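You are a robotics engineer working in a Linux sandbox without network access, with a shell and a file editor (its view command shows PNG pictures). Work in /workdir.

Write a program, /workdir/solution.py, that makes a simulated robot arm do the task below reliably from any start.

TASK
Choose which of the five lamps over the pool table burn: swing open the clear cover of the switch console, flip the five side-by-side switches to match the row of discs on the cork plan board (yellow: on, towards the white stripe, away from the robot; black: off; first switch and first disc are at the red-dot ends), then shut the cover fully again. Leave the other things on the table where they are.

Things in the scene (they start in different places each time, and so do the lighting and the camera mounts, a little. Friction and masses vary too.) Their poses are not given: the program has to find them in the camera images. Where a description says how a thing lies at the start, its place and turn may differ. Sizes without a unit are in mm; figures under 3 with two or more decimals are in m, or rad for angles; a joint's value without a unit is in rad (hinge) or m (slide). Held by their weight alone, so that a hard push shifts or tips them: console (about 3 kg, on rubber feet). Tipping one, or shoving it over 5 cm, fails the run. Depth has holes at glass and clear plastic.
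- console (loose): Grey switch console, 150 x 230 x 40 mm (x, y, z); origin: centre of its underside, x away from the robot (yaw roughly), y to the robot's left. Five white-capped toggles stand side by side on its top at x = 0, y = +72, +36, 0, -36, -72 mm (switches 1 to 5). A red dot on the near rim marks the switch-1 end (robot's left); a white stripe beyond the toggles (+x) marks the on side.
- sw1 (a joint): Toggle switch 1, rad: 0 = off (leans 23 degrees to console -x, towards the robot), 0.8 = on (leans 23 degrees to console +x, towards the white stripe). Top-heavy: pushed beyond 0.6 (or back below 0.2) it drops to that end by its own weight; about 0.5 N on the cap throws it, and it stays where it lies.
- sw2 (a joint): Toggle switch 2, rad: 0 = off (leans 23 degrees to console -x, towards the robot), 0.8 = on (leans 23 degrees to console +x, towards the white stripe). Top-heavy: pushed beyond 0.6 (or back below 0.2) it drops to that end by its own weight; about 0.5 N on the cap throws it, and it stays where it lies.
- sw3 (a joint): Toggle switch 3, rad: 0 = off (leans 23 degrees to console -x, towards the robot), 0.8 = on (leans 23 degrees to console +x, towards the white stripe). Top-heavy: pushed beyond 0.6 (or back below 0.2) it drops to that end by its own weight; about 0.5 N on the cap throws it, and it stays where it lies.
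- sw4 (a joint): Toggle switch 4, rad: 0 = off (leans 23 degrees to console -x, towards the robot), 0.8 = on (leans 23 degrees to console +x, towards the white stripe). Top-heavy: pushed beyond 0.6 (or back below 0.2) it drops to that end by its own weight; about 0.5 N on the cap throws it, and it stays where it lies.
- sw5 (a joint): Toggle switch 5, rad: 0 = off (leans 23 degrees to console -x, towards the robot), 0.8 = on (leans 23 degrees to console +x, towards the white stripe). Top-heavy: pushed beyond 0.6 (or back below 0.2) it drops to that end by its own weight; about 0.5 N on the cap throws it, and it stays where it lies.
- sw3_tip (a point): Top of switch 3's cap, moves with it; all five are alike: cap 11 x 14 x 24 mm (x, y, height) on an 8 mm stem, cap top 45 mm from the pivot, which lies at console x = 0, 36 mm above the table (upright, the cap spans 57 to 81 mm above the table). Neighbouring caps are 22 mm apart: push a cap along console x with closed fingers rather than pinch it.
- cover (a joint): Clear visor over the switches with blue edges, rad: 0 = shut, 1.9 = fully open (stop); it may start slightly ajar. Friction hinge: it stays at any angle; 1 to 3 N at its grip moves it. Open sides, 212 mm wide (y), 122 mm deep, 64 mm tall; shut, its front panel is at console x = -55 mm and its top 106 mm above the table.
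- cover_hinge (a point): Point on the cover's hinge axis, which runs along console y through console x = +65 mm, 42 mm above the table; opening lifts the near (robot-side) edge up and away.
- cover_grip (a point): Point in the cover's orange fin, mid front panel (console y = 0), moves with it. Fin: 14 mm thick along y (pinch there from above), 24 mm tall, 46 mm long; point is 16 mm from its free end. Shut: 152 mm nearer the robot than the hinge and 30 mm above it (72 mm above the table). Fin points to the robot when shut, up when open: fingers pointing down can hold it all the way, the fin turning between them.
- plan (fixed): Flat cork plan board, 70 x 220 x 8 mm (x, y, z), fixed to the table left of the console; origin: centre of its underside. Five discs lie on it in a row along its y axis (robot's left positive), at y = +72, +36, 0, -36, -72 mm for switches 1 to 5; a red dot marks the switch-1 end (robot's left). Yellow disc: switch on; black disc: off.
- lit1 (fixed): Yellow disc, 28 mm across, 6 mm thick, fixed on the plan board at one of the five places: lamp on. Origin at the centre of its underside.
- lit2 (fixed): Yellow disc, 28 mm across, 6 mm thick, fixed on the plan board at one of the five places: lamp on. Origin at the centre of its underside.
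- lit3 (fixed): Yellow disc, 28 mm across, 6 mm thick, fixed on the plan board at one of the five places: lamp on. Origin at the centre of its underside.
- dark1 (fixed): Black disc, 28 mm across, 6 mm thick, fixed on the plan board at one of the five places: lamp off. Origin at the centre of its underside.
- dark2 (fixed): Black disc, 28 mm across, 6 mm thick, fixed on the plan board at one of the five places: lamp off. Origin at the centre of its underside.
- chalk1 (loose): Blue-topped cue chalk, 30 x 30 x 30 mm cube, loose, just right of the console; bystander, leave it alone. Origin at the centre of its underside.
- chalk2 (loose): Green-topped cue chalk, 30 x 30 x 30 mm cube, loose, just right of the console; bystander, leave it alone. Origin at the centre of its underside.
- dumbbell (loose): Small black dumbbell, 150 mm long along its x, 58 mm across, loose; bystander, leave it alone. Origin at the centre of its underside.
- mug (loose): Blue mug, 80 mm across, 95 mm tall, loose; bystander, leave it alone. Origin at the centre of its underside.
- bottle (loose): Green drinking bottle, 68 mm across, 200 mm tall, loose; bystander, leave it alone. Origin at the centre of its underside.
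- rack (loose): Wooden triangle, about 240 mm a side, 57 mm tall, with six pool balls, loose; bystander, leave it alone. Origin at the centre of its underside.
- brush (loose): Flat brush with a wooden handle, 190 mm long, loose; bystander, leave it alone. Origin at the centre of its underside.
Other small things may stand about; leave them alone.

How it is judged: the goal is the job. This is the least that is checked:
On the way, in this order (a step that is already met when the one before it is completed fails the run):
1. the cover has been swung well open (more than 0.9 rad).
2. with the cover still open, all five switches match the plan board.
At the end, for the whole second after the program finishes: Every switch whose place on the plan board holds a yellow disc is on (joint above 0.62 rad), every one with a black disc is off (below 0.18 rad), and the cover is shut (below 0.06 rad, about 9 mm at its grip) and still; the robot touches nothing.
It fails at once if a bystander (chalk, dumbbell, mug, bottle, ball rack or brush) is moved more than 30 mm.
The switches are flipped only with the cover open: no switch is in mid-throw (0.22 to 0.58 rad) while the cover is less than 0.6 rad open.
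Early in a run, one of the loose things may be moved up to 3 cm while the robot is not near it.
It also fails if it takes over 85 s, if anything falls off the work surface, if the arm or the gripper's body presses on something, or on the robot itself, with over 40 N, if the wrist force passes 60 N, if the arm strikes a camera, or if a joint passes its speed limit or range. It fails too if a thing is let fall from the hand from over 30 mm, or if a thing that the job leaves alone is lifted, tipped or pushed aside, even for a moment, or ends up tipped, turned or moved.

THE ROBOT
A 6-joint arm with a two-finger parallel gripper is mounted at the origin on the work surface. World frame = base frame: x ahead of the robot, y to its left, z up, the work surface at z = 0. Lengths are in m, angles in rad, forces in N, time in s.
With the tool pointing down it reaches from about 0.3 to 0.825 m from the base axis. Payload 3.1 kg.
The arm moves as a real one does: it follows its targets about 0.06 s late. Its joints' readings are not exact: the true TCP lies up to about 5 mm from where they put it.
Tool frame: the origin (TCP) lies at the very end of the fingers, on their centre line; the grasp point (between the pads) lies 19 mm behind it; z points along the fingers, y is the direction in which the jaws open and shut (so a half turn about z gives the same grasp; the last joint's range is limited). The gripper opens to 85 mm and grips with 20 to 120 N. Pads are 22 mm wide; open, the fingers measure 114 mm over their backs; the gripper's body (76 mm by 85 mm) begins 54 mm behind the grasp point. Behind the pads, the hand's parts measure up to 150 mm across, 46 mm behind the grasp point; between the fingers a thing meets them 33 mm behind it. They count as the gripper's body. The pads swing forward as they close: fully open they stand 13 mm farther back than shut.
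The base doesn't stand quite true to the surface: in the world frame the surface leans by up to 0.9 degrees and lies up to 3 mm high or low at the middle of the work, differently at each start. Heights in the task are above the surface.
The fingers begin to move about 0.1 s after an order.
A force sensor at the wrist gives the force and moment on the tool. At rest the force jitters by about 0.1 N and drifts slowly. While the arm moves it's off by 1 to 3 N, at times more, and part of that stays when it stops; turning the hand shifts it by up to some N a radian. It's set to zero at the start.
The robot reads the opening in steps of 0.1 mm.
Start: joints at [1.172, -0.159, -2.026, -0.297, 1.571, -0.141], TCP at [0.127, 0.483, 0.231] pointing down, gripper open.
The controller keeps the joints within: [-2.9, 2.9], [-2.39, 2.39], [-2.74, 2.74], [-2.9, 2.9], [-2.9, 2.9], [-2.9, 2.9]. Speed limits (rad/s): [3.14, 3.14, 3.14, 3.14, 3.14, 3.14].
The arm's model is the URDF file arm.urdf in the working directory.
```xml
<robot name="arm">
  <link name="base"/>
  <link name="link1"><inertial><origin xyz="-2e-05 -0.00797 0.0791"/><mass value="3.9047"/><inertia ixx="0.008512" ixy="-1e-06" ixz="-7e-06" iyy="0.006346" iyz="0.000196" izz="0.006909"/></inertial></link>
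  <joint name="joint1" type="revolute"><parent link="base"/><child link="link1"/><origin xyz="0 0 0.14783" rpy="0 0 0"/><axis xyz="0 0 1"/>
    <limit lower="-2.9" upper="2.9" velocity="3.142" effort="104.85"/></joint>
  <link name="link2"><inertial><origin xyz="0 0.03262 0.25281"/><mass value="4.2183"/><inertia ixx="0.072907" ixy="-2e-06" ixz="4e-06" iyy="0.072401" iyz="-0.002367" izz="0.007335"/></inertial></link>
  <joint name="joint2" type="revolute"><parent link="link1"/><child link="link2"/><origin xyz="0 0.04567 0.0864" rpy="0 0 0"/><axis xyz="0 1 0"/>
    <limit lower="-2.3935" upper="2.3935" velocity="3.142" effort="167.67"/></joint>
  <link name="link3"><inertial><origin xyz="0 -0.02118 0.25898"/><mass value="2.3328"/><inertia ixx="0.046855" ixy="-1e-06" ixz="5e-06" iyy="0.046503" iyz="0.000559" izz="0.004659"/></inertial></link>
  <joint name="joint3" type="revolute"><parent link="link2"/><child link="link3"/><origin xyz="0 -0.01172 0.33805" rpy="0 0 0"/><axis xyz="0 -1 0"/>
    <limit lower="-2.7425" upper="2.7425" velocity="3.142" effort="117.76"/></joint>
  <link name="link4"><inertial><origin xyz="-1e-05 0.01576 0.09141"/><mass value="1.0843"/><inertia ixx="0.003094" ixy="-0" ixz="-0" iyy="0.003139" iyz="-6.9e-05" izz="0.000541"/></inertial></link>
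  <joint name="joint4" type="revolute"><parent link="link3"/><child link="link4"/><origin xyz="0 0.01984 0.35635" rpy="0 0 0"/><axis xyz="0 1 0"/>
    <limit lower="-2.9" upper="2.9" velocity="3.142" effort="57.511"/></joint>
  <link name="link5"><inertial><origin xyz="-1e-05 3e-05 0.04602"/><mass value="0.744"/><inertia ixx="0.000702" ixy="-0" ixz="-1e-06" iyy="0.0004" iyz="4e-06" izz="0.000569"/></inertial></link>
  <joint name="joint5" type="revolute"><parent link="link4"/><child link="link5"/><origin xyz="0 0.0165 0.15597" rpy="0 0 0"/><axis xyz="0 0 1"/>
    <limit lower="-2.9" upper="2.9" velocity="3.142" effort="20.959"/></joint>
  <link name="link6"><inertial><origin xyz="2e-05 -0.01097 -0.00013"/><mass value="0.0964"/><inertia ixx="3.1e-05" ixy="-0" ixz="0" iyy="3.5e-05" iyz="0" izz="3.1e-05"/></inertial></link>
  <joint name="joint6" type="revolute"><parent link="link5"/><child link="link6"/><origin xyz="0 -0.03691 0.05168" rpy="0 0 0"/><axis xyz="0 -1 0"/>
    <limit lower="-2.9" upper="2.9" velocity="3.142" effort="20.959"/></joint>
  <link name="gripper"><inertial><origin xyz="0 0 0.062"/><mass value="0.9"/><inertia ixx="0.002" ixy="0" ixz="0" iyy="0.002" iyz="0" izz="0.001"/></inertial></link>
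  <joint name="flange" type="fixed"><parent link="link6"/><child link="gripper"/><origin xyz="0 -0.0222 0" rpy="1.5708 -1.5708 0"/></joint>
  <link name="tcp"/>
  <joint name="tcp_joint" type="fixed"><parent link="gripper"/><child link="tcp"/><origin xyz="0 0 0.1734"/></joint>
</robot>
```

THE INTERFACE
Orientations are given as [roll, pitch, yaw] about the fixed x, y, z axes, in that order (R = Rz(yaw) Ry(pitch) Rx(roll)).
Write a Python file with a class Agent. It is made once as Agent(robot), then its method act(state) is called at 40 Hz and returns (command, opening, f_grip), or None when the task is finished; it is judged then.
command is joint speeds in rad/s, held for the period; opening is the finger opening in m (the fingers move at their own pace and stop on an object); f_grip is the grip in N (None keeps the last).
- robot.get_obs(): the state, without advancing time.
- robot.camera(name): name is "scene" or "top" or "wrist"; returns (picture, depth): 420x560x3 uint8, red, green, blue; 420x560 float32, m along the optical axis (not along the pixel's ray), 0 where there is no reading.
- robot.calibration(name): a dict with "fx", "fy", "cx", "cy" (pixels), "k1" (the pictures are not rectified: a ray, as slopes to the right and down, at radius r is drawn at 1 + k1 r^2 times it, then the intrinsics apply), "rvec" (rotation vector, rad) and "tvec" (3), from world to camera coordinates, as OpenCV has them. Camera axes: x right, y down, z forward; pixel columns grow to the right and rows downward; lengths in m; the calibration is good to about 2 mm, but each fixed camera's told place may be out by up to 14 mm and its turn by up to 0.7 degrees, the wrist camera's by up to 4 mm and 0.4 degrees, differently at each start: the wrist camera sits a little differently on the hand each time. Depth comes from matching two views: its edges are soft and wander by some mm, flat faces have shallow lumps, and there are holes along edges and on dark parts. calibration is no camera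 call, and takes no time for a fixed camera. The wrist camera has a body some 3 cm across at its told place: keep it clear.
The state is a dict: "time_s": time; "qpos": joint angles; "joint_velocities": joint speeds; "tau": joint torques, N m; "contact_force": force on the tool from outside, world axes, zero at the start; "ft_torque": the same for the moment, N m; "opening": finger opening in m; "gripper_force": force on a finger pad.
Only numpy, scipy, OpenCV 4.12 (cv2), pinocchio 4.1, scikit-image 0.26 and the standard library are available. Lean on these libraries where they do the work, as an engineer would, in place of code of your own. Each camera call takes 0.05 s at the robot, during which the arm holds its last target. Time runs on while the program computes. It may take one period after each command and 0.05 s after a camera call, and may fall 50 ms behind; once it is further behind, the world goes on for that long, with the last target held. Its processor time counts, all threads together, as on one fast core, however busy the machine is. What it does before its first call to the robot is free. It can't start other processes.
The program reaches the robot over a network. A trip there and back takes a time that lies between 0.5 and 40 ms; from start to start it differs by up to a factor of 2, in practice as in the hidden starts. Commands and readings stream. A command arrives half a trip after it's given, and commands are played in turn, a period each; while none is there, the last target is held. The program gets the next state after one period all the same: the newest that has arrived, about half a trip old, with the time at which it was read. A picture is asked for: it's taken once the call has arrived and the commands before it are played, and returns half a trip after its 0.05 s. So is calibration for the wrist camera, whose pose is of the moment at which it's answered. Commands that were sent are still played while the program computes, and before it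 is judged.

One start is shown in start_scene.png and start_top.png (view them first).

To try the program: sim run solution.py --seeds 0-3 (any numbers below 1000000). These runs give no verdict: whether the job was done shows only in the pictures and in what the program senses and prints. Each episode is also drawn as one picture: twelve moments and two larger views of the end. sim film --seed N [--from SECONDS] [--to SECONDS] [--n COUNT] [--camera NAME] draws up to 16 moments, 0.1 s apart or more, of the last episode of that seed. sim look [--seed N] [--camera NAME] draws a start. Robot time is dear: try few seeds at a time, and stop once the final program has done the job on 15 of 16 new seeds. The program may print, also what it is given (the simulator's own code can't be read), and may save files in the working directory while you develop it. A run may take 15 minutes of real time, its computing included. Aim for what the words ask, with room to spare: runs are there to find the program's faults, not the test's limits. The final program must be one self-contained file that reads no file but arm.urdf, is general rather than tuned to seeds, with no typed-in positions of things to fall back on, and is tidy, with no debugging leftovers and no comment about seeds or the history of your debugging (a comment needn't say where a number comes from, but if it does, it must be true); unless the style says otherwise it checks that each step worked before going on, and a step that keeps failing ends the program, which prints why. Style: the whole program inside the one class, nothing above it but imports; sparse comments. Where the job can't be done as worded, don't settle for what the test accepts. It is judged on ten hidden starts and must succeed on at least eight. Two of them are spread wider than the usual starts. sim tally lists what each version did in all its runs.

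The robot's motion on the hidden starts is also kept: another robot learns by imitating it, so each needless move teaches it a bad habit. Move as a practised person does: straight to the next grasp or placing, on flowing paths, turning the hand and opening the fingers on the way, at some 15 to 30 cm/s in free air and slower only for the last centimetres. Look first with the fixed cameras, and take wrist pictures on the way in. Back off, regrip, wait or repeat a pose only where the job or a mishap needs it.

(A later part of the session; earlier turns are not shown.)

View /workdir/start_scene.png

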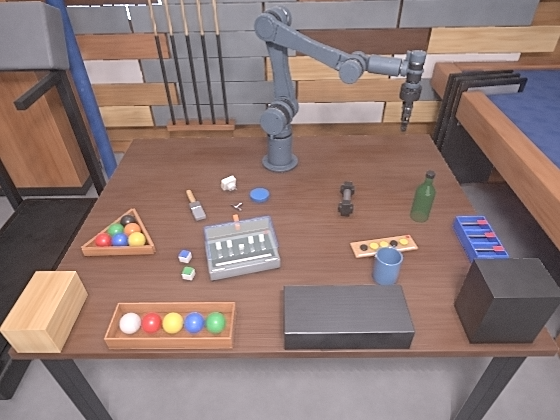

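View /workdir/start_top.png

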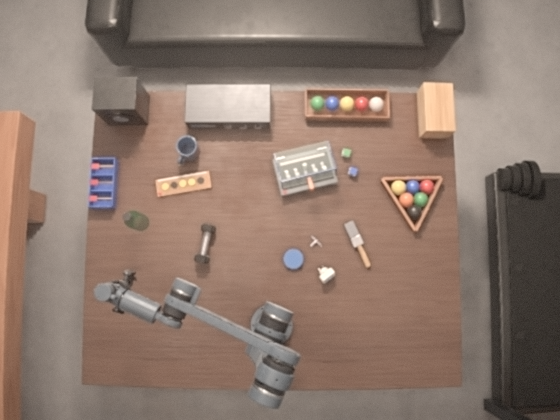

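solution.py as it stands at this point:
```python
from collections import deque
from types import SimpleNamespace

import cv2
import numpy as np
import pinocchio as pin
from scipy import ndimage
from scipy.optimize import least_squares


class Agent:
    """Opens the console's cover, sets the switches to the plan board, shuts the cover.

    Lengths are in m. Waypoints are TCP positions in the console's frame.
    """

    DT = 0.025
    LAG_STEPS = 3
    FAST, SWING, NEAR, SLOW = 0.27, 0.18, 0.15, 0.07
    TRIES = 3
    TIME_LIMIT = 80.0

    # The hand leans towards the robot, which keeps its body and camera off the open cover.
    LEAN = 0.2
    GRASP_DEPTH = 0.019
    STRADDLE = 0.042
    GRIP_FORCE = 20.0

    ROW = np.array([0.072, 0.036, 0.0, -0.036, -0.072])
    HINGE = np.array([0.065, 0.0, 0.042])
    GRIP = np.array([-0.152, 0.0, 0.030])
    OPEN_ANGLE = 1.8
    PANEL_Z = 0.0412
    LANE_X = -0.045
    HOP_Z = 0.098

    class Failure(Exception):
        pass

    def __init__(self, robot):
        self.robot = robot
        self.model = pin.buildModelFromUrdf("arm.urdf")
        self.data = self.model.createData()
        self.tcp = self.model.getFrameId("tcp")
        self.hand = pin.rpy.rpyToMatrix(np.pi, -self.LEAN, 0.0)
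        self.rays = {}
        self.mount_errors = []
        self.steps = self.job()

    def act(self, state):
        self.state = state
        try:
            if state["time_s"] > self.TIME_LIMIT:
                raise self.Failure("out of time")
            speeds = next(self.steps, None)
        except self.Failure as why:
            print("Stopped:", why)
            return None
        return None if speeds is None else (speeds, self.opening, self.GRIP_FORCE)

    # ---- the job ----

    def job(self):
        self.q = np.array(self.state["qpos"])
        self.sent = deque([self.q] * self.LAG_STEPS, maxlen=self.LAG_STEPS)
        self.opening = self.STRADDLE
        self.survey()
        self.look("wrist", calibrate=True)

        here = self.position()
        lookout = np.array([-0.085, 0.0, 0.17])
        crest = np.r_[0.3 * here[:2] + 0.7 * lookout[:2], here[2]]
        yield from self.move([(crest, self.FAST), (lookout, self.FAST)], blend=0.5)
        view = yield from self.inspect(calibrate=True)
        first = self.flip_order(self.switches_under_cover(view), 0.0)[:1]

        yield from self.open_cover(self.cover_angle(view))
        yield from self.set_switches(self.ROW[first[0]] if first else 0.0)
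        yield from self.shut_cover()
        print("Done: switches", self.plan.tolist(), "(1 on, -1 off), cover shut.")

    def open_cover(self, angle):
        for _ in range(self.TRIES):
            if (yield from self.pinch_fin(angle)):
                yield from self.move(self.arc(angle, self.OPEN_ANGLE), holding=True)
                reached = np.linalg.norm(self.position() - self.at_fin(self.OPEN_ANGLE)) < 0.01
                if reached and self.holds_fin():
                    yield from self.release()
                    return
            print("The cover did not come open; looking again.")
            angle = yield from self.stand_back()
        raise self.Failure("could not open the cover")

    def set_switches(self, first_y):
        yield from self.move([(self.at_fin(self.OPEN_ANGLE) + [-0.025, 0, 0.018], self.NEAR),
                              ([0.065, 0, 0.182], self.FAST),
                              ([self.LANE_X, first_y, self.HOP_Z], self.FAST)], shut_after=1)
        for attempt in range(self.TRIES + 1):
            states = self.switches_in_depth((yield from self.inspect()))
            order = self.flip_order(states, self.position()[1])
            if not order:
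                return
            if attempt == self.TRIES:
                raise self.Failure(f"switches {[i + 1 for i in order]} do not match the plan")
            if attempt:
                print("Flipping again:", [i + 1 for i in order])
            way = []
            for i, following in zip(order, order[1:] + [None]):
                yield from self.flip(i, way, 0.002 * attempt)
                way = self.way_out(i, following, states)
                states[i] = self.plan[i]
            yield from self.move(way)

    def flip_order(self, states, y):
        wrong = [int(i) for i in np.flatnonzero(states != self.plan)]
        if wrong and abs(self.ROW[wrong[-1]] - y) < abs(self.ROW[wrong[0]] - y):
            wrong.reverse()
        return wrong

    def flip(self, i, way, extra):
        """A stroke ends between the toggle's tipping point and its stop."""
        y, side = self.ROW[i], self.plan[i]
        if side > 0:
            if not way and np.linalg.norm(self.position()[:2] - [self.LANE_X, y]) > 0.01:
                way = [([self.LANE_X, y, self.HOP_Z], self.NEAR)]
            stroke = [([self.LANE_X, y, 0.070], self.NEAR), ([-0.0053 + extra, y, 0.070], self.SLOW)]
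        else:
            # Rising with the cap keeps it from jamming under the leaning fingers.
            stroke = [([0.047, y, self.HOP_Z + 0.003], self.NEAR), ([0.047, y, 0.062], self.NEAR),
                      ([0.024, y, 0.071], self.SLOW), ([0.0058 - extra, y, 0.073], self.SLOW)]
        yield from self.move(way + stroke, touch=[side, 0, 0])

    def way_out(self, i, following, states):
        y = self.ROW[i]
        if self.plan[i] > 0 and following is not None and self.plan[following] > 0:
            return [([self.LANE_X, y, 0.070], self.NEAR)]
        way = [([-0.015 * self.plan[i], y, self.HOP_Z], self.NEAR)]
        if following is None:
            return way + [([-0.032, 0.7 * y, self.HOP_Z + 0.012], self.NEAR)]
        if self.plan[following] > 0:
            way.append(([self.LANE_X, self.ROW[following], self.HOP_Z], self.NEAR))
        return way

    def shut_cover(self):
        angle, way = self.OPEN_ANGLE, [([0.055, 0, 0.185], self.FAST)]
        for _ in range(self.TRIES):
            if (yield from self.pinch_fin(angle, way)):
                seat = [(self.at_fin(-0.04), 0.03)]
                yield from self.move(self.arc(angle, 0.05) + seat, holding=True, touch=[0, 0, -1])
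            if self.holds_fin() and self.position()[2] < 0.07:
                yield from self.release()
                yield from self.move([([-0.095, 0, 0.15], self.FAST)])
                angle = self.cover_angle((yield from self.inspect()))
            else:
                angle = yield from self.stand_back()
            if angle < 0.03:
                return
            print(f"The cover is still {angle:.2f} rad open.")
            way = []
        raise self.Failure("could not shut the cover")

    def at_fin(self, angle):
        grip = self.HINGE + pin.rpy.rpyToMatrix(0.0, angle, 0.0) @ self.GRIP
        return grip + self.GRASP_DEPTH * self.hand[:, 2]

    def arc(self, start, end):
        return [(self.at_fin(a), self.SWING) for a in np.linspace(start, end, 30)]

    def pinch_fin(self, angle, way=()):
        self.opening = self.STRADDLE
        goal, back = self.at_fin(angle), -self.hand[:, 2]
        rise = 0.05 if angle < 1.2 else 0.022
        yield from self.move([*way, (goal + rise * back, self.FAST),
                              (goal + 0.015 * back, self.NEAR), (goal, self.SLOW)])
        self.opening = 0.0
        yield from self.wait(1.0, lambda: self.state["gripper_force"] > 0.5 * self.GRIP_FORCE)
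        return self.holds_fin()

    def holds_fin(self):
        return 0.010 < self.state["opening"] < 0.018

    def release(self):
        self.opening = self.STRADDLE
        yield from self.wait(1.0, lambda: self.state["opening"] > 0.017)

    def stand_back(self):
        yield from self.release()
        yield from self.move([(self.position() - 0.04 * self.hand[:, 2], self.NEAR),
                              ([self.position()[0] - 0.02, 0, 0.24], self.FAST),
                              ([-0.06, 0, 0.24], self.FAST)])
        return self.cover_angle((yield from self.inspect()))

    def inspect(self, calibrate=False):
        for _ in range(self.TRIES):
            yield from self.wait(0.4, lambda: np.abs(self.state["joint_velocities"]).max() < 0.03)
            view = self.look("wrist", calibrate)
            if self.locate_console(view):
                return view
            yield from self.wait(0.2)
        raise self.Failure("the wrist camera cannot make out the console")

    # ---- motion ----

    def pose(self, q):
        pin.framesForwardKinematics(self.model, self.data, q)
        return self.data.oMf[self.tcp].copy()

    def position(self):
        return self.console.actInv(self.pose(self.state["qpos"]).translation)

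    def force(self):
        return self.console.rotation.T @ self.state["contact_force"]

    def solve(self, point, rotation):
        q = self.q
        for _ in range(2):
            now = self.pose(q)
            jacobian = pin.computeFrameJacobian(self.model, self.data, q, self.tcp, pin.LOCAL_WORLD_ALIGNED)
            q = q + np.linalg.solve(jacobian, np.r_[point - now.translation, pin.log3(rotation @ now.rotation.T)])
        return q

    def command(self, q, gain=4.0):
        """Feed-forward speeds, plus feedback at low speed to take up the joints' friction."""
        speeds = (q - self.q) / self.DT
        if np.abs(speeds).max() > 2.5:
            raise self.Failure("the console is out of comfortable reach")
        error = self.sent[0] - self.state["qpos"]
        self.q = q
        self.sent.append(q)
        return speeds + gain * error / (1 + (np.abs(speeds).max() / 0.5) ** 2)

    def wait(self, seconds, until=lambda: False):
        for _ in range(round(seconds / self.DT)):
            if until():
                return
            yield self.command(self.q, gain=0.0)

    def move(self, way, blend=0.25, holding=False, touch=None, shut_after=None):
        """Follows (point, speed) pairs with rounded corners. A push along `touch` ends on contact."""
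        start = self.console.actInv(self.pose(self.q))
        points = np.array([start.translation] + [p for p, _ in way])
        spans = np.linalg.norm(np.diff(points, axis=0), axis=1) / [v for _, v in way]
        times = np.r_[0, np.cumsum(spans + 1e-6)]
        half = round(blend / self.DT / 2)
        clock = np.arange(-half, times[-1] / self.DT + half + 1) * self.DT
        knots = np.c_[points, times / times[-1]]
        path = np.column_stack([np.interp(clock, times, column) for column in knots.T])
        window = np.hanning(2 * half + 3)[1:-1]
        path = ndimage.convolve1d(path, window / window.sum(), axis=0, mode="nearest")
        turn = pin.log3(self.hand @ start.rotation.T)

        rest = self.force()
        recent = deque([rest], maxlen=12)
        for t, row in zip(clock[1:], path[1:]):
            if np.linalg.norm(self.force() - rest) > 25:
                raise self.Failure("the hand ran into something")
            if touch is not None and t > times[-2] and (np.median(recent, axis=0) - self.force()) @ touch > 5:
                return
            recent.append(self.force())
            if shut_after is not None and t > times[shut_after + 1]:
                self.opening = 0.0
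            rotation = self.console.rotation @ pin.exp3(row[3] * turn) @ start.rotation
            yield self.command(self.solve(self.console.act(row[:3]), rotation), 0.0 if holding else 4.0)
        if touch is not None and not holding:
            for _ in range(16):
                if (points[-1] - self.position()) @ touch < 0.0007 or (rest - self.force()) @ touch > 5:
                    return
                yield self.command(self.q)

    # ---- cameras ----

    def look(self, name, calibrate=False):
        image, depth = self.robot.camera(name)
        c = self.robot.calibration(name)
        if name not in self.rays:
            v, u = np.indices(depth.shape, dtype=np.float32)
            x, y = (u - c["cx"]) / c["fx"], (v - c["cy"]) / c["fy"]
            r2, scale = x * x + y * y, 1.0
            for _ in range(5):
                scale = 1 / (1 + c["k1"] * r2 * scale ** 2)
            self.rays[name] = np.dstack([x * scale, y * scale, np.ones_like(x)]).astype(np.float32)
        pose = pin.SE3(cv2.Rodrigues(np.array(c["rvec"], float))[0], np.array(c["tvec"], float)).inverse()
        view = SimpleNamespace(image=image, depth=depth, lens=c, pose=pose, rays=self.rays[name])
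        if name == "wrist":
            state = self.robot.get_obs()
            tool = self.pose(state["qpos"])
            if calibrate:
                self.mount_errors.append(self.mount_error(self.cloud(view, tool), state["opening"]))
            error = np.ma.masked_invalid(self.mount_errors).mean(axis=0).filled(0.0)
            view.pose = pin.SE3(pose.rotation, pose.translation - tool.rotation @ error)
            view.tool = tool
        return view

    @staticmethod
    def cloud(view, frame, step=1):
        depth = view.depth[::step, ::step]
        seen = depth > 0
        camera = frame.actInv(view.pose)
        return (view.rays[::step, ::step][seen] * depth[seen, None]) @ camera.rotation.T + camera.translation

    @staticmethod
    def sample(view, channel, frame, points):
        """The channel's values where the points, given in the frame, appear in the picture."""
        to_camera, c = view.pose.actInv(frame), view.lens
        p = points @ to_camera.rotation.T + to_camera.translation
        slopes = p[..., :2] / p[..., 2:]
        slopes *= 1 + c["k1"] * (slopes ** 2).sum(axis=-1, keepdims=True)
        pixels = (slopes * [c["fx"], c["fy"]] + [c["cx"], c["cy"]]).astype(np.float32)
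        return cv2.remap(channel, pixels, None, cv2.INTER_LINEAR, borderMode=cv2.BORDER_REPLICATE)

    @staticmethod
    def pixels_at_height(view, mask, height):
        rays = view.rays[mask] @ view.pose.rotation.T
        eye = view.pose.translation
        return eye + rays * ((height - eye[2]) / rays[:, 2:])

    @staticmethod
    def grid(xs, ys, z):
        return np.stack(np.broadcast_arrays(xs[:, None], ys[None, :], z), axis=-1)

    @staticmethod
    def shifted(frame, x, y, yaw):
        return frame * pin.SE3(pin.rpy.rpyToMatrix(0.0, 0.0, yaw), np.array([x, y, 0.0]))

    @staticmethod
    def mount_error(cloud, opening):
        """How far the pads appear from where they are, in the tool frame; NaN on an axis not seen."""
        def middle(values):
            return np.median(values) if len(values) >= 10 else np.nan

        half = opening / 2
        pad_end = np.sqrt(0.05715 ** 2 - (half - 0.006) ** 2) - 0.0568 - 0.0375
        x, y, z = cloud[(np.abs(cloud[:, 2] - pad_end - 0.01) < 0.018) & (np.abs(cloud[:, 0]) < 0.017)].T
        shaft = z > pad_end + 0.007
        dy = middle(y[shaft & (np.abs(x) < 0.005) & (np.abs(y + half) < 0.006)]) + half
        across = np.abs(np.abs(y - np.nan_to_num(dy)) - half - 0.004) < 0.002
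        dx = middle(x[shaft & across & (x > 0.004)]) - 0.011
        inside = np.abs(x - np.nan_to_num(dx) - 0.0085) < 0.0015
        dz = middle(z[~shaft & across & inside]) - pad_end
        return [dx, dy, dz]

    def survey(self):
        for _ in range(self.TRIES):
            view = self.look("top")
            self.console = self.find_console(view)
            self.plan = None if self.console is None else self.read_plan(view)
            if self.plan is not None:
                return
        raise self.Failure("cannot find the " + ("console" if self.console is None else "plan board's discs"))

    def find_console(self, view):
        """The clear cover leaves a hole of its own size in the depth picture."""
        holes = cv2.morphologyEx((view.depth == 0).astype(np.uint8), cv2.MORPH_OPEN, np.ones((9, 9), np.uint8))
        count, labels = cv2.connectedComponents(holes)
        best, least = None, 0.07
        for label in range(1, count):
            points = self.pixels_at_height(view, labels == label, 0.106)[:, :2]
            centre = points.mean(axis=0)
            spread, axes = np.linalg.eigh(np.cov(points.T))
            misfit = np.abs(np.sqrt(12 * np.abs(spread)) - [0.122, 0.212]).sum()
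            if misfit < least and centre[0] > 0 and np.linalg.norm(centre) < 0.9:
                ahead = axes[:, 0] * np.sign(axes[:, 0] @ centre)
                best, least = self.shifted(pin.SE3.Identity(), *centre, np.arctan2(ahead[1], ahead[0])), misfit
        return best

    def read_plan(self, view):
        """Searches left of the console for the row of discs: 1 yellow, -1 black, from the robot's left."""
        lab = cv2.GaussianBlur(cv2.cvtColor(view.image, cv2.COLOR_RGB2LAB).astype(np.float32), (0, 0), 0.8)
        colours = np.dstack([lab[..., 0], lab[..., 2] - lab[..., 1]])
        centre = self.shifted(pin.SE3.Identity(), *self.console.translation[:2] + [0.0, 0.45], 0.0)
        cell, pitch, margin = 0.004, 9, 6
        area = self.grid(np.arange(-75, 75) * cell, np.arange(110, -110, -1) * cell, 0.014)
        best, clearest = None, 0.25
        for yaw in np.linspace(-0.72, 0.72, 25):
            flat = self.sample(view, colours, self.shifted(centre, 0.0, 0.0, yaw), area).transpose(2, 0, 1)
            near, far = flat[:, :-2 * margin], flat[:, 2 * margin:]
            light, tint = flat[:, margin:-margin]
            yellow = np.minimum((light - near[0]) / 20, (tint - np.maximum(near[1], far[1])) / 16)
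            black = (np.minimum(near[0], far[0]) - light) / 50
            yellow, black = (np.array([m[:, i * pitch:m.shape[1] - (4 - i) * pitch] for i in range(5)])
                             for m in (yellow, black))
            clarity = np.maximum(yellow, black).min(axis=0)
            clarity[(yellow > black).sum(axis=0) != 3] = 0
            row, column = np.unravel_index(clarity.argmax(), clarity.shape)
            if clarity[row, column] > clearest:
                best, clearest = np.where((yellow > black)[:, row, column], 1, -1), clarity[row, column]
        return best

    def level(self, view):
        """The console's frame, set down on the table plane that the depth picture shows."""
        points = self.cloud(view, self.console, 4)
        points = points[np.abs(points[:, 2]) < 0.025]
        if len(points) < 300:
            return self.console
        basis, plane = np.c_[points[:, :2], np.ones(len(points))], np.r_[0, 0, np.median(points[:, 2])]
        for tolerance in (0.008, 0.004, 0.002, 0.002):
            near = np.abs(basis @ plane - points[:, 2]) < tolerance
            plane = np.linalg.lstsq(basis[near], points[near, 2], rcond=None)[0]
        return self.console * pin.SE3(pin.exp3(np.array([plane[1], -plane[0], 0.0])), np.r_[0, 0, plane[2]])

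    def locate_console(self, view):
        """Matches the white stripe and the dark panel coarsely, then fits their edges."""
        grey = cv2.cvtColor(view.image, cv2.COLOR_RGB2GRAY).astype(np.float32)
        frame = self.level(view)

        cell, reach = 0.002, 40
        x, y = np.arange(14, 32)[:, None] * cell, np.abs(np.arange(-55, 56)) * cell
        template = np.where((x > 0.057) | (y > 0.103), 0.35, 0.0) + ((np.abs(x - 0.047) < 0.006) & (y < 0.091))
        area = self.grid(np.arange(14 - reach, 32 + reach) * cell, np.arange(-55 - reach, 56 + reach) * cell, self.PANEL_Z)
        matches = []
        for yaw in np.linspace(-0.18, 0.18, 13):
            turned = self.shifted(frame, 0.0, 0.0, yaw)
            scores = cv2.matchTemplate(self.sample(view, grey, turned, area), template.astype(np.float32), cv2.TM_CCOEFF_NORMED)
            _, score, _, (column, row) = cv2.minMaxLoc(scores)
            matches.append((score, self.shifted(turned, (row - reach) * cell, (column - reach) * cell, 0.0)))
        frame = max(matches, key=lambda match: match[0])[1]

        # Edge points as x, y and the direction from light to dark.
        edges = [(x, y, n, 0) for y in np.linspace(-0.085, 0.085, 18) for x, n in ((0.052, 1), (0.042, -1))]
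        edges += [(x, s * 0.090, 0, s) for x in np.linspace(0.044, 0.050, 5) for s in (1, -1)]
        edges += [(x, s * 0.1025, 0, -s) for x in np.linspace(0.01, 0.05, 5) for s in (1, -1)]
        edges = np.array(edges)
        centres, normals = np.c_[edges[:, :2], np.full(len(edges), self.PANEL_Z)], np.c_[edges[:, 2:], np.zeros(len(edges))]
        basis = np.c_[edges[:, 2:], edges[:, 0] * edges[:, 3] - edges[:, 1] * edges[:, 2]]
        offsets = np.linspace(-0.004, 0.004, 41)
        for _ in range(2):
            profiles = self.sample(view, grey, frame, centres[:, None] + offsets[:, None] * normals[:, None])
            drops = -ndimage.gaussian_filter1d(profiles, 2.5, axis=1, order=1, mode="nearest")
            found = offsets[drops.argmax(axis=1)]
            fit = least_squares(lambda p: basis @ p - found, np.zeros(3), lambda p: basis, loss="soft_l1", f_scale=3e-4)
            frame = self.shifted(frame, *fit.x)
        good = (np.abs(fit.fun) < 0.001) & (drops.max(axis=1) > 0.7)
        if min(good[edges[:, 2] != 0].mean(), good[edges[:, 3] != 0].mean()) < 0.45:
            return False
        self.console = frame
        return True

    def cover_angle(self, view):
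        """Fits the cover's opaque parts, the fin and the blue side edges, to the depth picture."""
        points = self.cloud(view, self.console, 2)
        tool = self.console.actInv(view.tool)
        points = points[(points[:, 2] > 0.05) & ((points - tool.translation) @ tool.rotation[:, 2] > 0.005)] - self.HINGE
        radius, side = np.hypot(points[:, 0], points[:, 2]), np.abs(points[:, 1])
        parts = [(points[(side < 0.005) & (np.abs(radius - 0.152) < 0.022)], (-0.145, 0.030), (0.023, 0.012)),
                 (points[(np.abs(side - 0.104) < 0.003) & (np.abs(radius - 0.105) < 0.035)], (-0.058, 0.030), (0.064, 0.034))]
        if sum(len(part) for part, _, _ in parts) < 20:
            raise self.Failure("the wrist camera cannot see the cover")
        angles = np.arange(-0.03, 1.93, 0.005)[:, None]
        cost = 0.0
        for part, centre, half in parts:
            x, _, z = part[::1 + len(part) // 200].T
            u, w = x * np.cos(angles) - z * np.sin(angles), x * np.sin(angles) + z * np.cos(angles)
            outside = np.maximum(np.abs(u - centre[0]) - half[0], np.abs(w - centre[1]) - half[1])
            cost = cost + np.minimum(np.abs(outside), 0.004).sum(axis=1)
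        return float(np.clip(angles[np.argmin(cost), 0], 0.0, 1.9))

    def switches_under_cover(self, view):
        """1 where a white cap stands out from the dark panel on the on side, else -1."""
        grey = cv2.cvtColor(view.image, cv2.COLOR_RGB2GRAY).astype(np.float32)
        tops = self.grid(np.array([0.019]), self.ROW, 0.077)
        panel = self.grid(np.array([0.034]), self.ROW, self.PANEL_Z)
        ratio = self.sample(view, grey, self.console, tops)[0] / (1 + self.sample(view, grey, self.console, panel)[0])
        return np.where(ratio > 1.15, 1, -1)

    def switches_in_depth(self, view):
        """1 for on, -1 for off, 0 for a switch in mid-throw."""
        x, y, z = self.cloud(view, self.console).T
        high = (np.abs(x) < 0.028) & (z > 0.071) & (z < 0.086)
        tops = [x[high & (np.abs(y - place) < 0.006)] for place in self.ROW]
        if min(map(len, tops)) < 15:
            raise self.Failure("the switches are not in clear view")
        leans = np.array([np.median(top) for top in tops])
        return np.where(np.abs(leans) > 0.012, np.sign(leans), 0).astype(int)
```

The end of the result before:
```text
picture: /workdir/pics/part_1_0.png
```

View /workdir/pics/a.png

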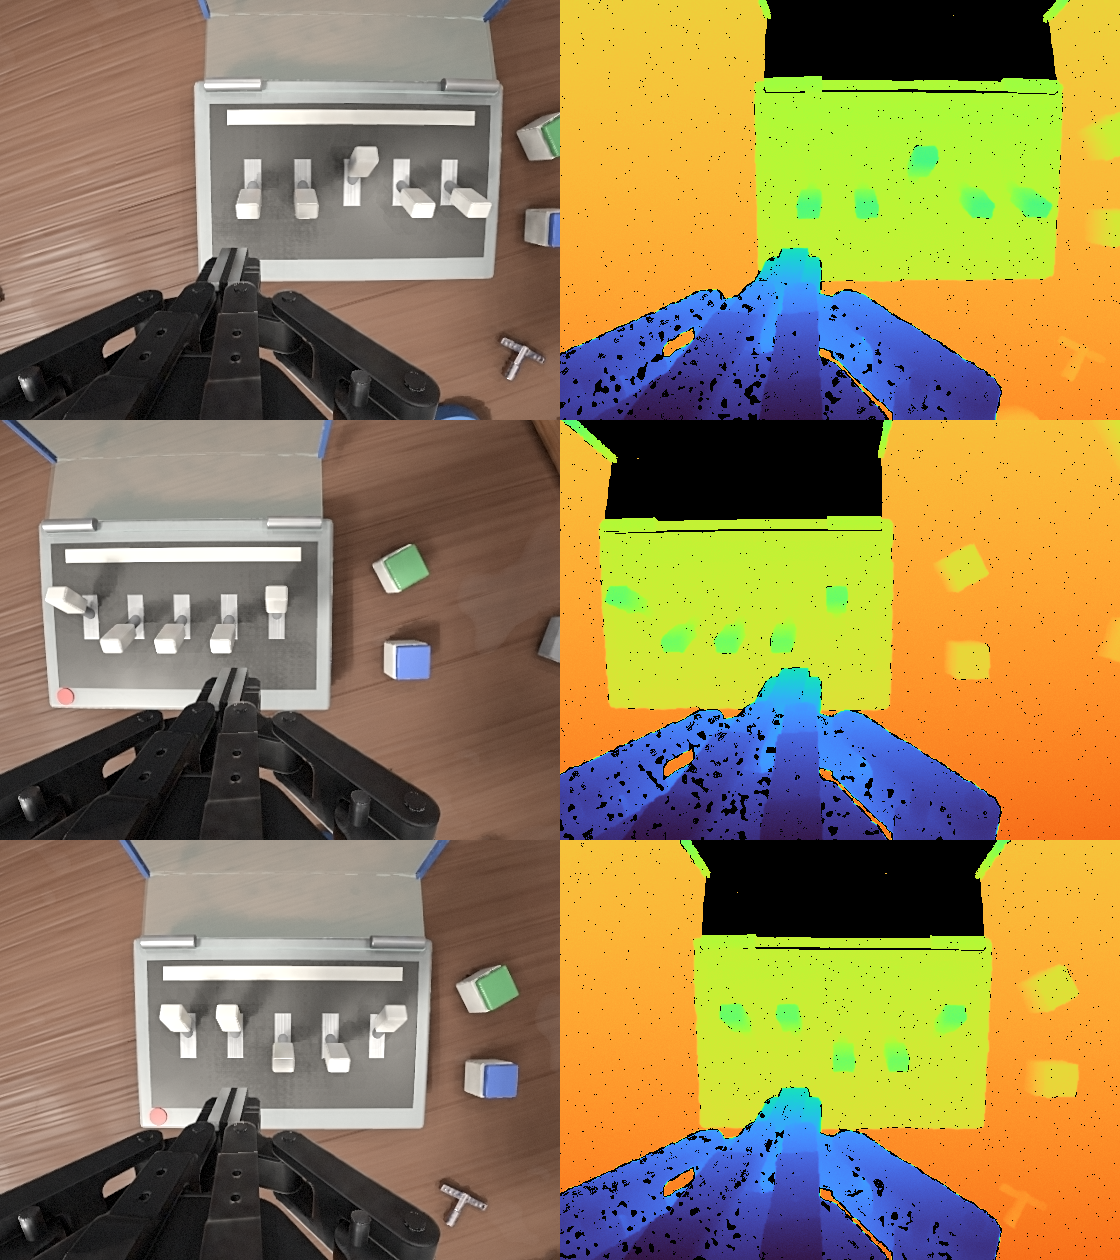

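```bash
cd /workdir; cat > dev/ident.py <<'E'
import pickle,glob,numpy as np,cv2
from scipy.optimize import least_squares
np.set_printoptions(precision=4,suppress=True,linewidth=200)
can=np.full((1500,1800,3),255,np.uint8)
for n,fn in enumerate(sorted(glob.glob('data/e_*'))):
    L=pickle.load(open(fn,'rb'))['log']
    t=np.array([s['time_s'] for s,q in L]);qm=np.array([s['qpos'] for s,q in L]);qc=np.array([q for s,q in L])
    print(fn)
    for j in range(6):
        def model(p):
            ref=np.interp(t-p[0],t+.025,qc[:,j]);v=(np.interp(t-p[0]+.0125,t+.025,qc[:,j])-np.interp(t-p[0]-.0125,t+.025,qc[:,j]))/.025
            return ref,v,p[1]-p[2]*np.tanh(v/.03)
        def res(p):
            ref,v,e=model(p);return (qm[:,j]-ref-e)[t>.6]
        r=least_squares(res,[.06,0,.003]);print(j,r.x,'rms %.4f'%r.fun.std())
        ref,v,e=model(r.x)
        for y,c,sc in [(qm[:,j]-ref-r.x[1],(0,0,255),1e4),(e-r.x[1],(0,160,0),1e4),(v,(255,0,0),100)]:
            cv2.polylines(can,[np.c_[n*600+t*108,125+250*j-y*sc].astype(np.int32)],False,c)
        cv2.line(can,(0,125+250*j),(1800,125+250*j),(200,200,200))
cv2.imwrite('pics/a.png',can)
E
python3 dev/ident.py
```

View /workdir/pics/a.png

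```text
data/e_3359588.pkl
0 [ 0.05   -0.0045 -0.0034] rms 0.0029
1 [ 0.0533 -0.0019 -0.0012] rms 0.0028
2 [0.0312 0.0064 0.006 ] rms 0.0024
3 [ 0.0455 -0.0075  0.0011] rms 0.0008
4 [ 0.0644 -0.0029  0.0029] rms 0.0016
5 [0.0432 0.001  0.002 ] rms 0.0012
data/e_3359689.pkl
0 [ 0.0504 -0.0002 -0.0035] rms 0.0031
1 [ 0.0545 -0.003  -0.003 ] rms 0.0028
2 [0.0435 0.0004 0.0048] rms 0.0019
3 [ 0.0471 -0.0081  0.0018] rms 0.0016
4 [ 0.0635 -0.0016  0.002 ] rms 0.0012
5 [0.0538 0.0007 0.0005] rms 0.0010
data/e_3359988.pkl
0 [ 0.0502 -0.0017 -0.0032] rms 0.0026
1 [ 0.0542 -0.0029 -0.0026] rms 0.0029
2 [0.0354 0.0057 0.0065] rms 0.0026
3 [ 0.0473 -0.0073  0.0008] rms 0.0013
4 [ 0.0631 -0.0021  0.0024] rms 0.0012
5 [0.045  0.0005 0.001 ] rms 0.0009
```

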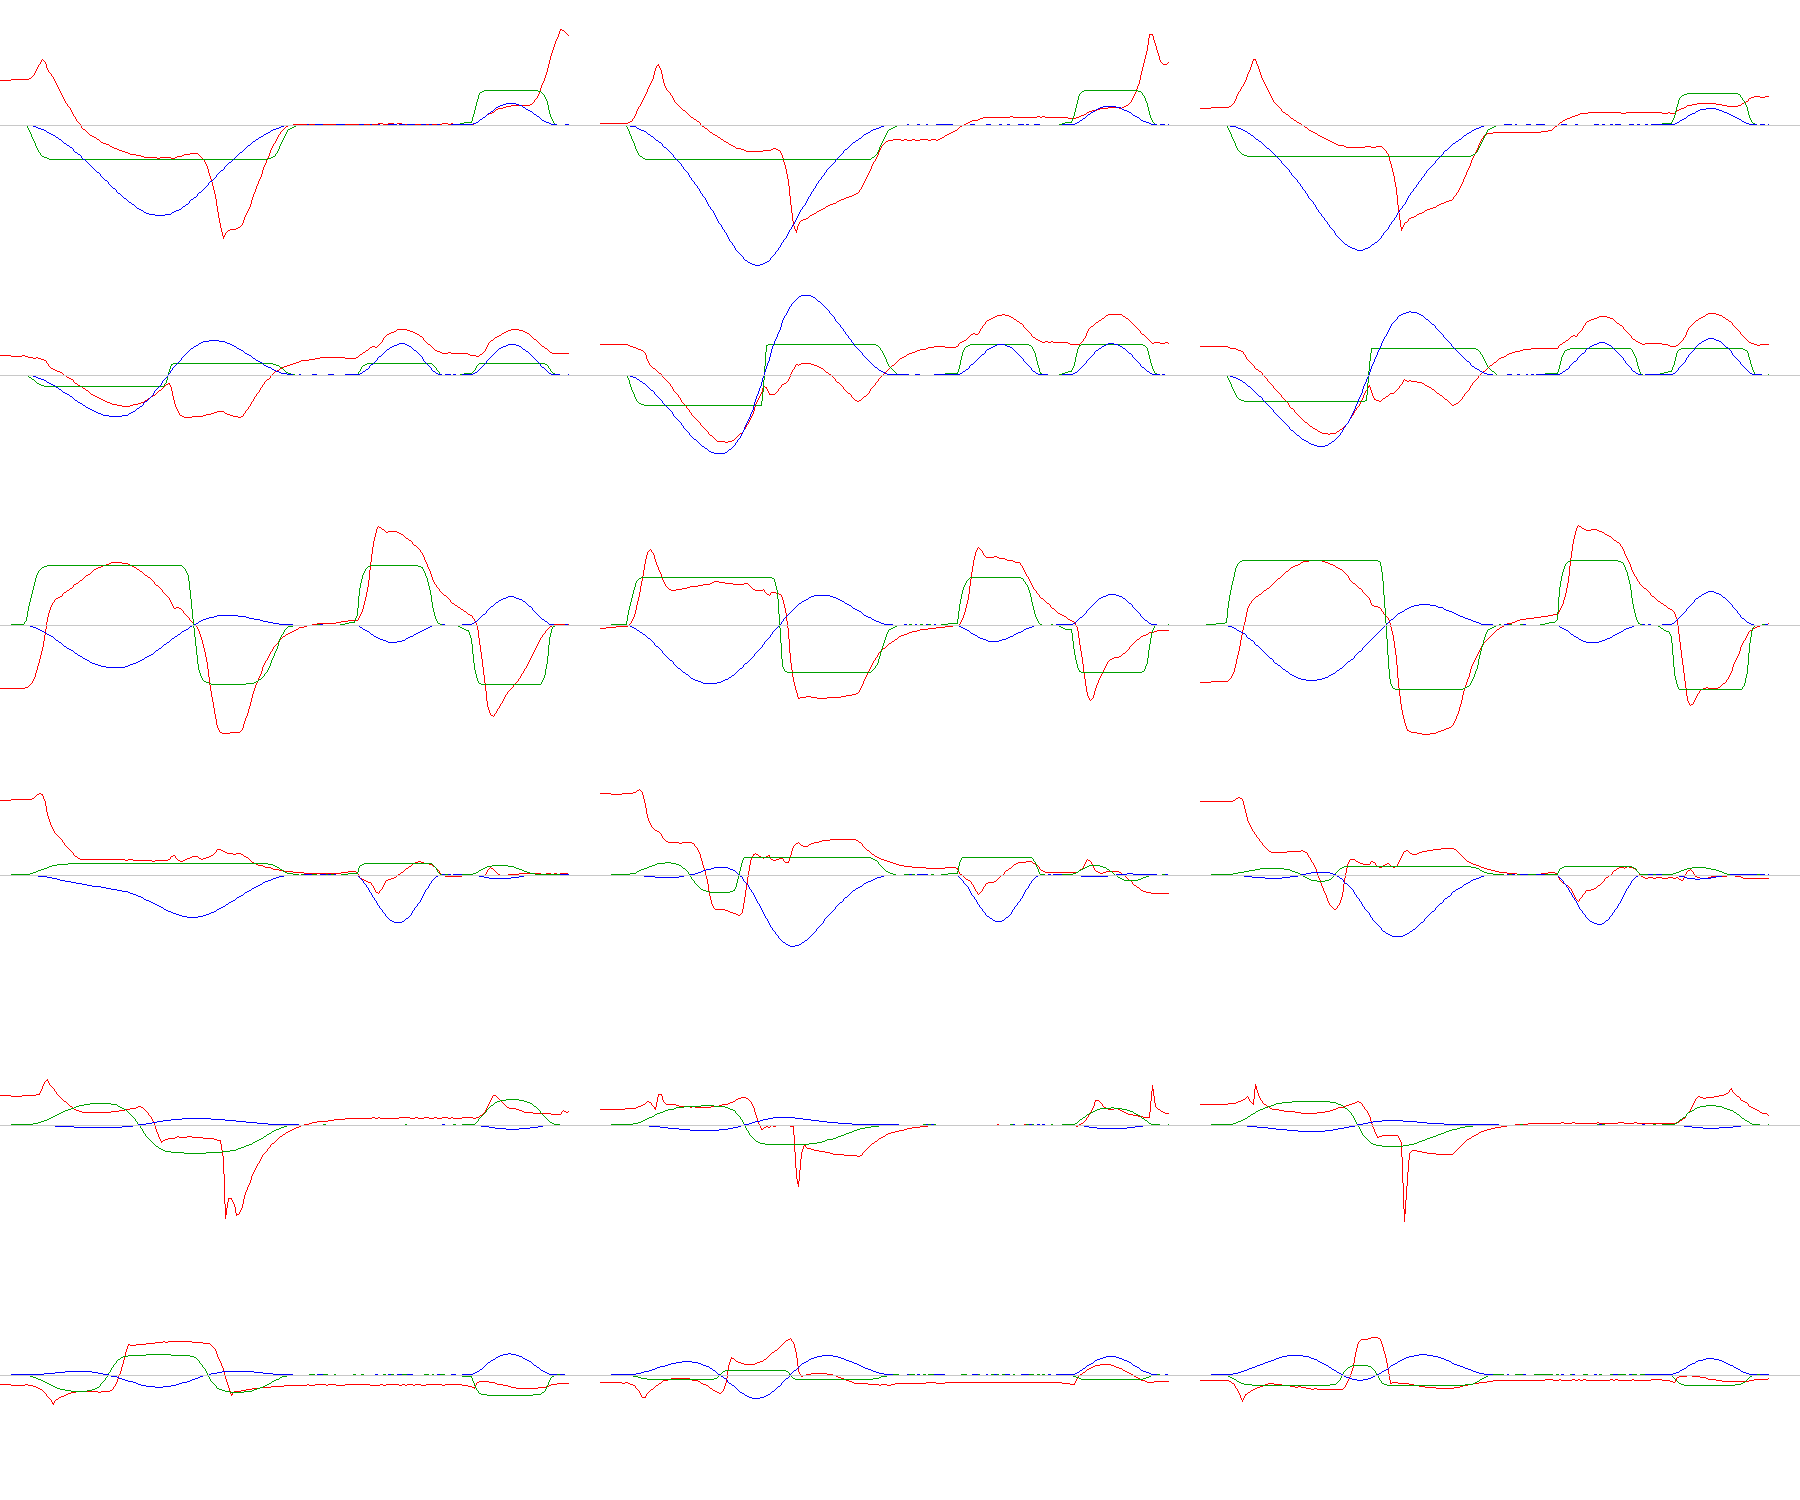

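```bash
cd /workdir; python3 - <<'E'
s=open('solution.py').read()
def rep(a,b):
    global s
    assert s.count(a)==1,a
    s=s.replace(a,b)
rep("0.27, 0.18, 0.15, 0.07","0.27, 0.17, 0.15, 0.07")
rep("    TRIES = 3\n","    FRICTION_LAG = np.array([0.0015, 0.0022, 0.0045, 0.0022, 0.0015, 0.0015])\n    TRIES = 3\n")
rep("OPEN_ANGLE = 1.8\n","OPEN_ANGLE = 1.84\n")
rep("    HOP_Z = 0.098\n","    LANE_Z = 0.061\n    HOP_Z = 0.098\n")
rep("        self.opening = self.STRADDLE\n        self.survey()","        self.heading = np.zeros(6)\n        self.opening = self.STRADDLE\n        self.survey()")
rep("[-0.085, 0.0, 0.17]","[-0.085, 0.0, 0.18]")
rep("""            stroke = [([self.LANE_X, y, 0.070], self.NEAR), ([-0.0053 + extra, y, 0.070], self.SLOW)]
""","""            stroke = [([self.LANE_X, y, self.LANE_Z], self.NEAR), ([-0.028, y, self.LANE_Z], self.SLOW),
                      ([-0.0053 + extra, y, 0.070], self.SLOW)]
""")
rep("[([0.047, y, self.HOP_Z + 0.003], self.NEAR), ([0.047, y, 0.062], self.NEAR)","[([0.046, y, self.HOP_Z + 0.003], self.NEAR), ([0.046, y, 0.063], self.NEAR)")
rep("return [([self.LANE_X, y, 0.070], self.NEAR)]","return [([self.LANE_X, y, self.LANE_Z], self.NEAR)]")
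rep("(self.at_fin(-0.04), 0.03)","(self.at_fin(-0.03), 0.025)")
rep("self.arc(angle, 0.05)","self.arc(angle, 0.04)")
rep("""        self.opening = 0.0
        yield from self.wait(1.0""","""        self.opening, self.unloaded = 0.0, self.force()
        yield from self.wait(1.0""")
a=s.index('    def command'); b=s.index('    def move')
s=s[:a]+'''    def command(self, q):
        """Joint speeds towards q: feed-forward, a lead against joint friction, and mild feedback."""
        step = q - self.q
        pace = np.abs(step).max() / self.DT
        if pace > 2.5:
            raise self.Failure("the console is out of comfortable reach")
        heading = np.clip(self.heading + np.clip(step / 0.001, -0.6, 0.6), -1, 1)
        lead = self.FRICTION_LAG * (heading - self.heading)
        error = self.sent[0] - self.state["qpos"]
        self.q, self.heading = q, heading
        self.sent.append(q)
        return (step + lead) / self.DT + 1.5 * error / (1 + pace ** 2)

    def wait(self, seconds, until=lambda: False):
        for _ in range(round(seconds / self.DT)):
            if until():
                return
            yield self.command(self.q)

'''+s[b:]
a=s.index('        rest = self.force()'); b=s.index('    # ---- cameras')
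s=s[:a]+'''        rest = self.unloaded if holding else self.force()
        recent, give = deque([rest], maxlen=12), np.zeros(3)
        for t, row, travel in zip(clock[1:], path[1:], np.diff(path[:, :3], axis=0)):
            load = self.force() - rest
            if np.linalg.norm(load) > 30:
                if holding:
                    return
                raise self.Failure("the hand ran into something")
            if touch is not None and t > times[-2] and (np.median(recent, axis=0) - self.force()) @ touch > 4.5:
                return
            recent.append(self.force())
            if holding:
                across = load - travel * (load @ travel) / (travel @ travel + 1e-12)
                give += 0.001 * self.DT * (across - np.clip(across, -2, 2))
            if shut_after is not None and t > times[shut_after + 1]:
                self.opening = 0.0
            rotation = self.console.rotation @ pin.exp3(row[3] * turn) @ start.rotation
            yield self.command(self.solve(self.console.act(row[:3] + give), rotation))
        if touch is not None and not holding:
            yield from self.wait(0.4, lambda: (points[-1] - self.position()) @ touch < 0.0007
                                 or (rest - self.force()) @ touch > 5)

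'''+s[b:]
open('solution.py','w').write(s)
E
cat solution.py dev/hook.py > dev/dbg.py; sim run dev/dbg.py --seeds 0,3,4 || sim run dev/dbg.py --seeds 3-5
```

```text
seed 0: ran (20.55 s, 0.18 s of it while the program computed)
  peaks (forces smoothed over 0.04 s; joint_speed as a share of its limit): {'wrist_N': 25.21, 'joint_speed': 0.43}
  printed:
    3.09 move [-85.   0. 180.] err [ 2.2 -1.7  1.9] F [ -3.1 -15.1  -1.9] [4.6 2.2 2.6] op 0.0421
    3.09 locate True [-16.1   1.5   0.7] yaw 0.011
       angle 0.110
    4.10 move [-79.  -0.  70.] err [1.3 1.9 0.9] F [-1.6 -2.3 -2.1] [1.8 0.  2.7] op 0.0421
    6.28 move [138.  -0. 162.] err [ 1.  -0.4 -0.2] F [-5.8 -3.2 -7.7] [10.9  3.1  4.6] op 0.0137
    7.65 move [-45.  72.  98.] err [-0.3  1.3  0.9] F [-0.7 -4.4 -1. ] [3.3 2.  3.4] op 0.0000
    7.70 locate True [-0.5 -1.  -0.6] yaw 0.001
       sw [-1 -1  1 -1 -1]
    8.86 move [-5. 72. 70.] err [0.9 0.1 0.6] F [-2.1 -1.7 -1.2] [1.3 1.  1.9] op 0.0000
    10.23 move [-5. 36. 70.] err [0.5 1.2 0.3] F [-1.9 -7.9 -1. ] [2.8 2.7 2.1] op 0.0000
    12.01 move [ 6.  0. 73.] err [-1.8  5.4  0.3] F [-1.3 -1.6 -2.3] [2.4 1.5 2.2] op 0.0000
    13.91 move [ -5. -72.  70.] err [ 0.9  0.4 -0.4] F [-1.2 -2.9 -1.7] [1.5 3.2 2.8] op 0.0000
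    14.56 move [-32. -50. 110.] err [-0.8  2.1 -1.1] F [-0.9 -2.8 -2. ] [1.1 1.5 1.5] op 0.0000
    14.63 locate True [-0.4  0.5  0.2] yaw 0.001
       sw [ 1  1 -1 -1  1]
    15.97 move [138.  -0. 162.] err [-0.2 -1.9 -1.4] F [-2.4 -2.1 -2.4] [3.5 1.3 2.8] op 0.0421
    18.32 move [-84.  -0.  49.] err [ 2.5 -0.1  4.2] F [-0.7 -5.2 -6.7] [8.3 1.2 5.5] op 0.0137
    19.09 move [-95.   0. 150.] err [-0.7  5.6  0.2] F [-0.5 -1.7  0. ] [1.9 2.6 5.1] op 0.0421
    19.19 locate True [ 1.4 -0.7  1. ] yaw -0.000
       angle 0.005
    Done: switches [1, 1, -1, -1, 1] (1 on, -1 off), cover shut.
    data/r_223973_2684.pkl [ 0.53  -0.051  0.001] mount [[-2.5, 1.2, -2.9], [-2.5, 1.2, -2.8]]
seed 3: ran (9.87 s, 0.17 s of it while the program computed)
  peaks (forces smoothed over 0.04 s; joint_speed as a share of its limit): {'wrist_N': 9.38, 'joint_speed': 0.27}
  printed:
    3.30 move [-85.   0. 180.] err [ 1.3 -2.3  1.9] F [-5.4 -4.7 -2.4] [2.2 3.9 2.7] op 0.0421
    3.30 locate True [-27.8  14.7  -4. ] yaw -0.019
       angle 0.330
    4.23 move [-65.  -0. 101.] err [ 0.1  1.9 -0.9] F [-1.  -1.  -0.9] [1.9 4.6 3.1] op 0.0421
    6.21 move [138.  -0. 162.] err [-0.2  0.1  0.8] F [-9.6 -2.5 -7.9] [1.5 5.8 3.8] op 0.0137
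    7.53 move [-45. -36.  98.] err [-0.6 -4.3  1.1] F [-1.3 -1.4 -2. ] [2.6 1.4 2. ] op 0.0000
    7.81 locate False [0. 0. 0.] yaw 0.000
    8.07 locate False [0. 0. 0.] yaw 0.000
    8.32 locate False [0. 0. 0.] yaw 0.000
    Stopped: the wrist camera cannot make out the console
    data/r_223962_6663.pkl [ 0.531 -0.077 -0.004] mount [[-0.2, -0.3, -2.7], [-0.2, -0.1, -3.0]]
seed 4: ran (17.75 s, 0.17 s of it while the program computed)
  peaks (forces smoothed over 0.04 s; joint_speed as a share of its limit): {'wrist_N': 20.93, 'joint_speed': 0.32}
  printed:
    3.23 move [-85.   0. 180.] err [ 2.2 -2.2  1.8] F [-1.9 -1.  -3.5] [1.7 3.7 2. ] op 0.0421
    3.23 locate True [-2.9 -1.4  0.7] yaw 0.003
       angle 0.110
    4.21 move [-79.  -0.  70.] err [1.3 1.2 0.9] F [-2.  -1.4 -2.7] [1.1 2.2 2.6] op 0.0421
    6.38 move [138.  -0. 162.] err [ 0.6 -0.5  0.6] F [  0.   -3.4 -12.6] [19.1  1.3  0. ] op 0.0137
    7.71 move [-45.  36.  98.] err [-1.9  7.  -0.6] F [-2.  -1.8 -2.2] [2.6 2.2 2.3] op -0.0000
    8.01 locate True [-0.8 -0.3 -0.3] yaw -0.000
       sw [-1 -1  1 -1 -1]
    9.17 move [-5. 36. 70.] err [ 1.2 -1.1  0.2] F [-2.2 -1.4 -2.1] [1.3 0.4 1.7] op 0.0000
    11.02 move [ -5. -72.  70.] err [0.8 2.1 0.1] F [-1.8 -2.4 -3.2] [2.1 3.5 0.8] op 0.0000
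    11.67 move [-32. -50. 110.] err [-1.4  7.9 -0.9] F [-1.5 -1.1 -1.6] [1.1 0.8 0.3] op 0.0000
    11.89 locate True [-0.4  0.3 -0.1] yaw 0.003
       sw [-1  1  1 -1  1]
    13.22 move [138.  -0. 162.] err [ 0.3 -1.3 -1.1] F [-1.7 -1.8 -2.9] [2.4 8.9 1.1] op 0.0421
    15.54 move [-84.  -0.  49.] err [ 2.7 -0.1  5. ] F [-1.4 -3.9 -7. ] [7.4 1.8 4.1] op 0.0137
    16.32 move [-95.   0. 150.] err [0.3 3.6 0.7] F [-0.3 -1.7 -1.8] [2.7 0.6 3.5] op 0.0421
    16.39 locate True [ 0.4 -0.1  0.5] yaw -0.001
       angle 0.005
    Done: switches [-1, 1, 1, -1, 1] (1 on, -1 off), cover shut.
    data/r_223971_1245.pkl [ 0.603 -0.06   0.001] mount [[0.6, 0.0, 1.5], [0.5, 0.0, 1.2]]
seed 0 drawn, picture: /workdir/pics/film_9_0.png
seed 3 drawn, picture: /workdir/pics/film_9_3.png
seed 4 drawn, picture: /workdir/pics/film_9_4.png
3 run
```

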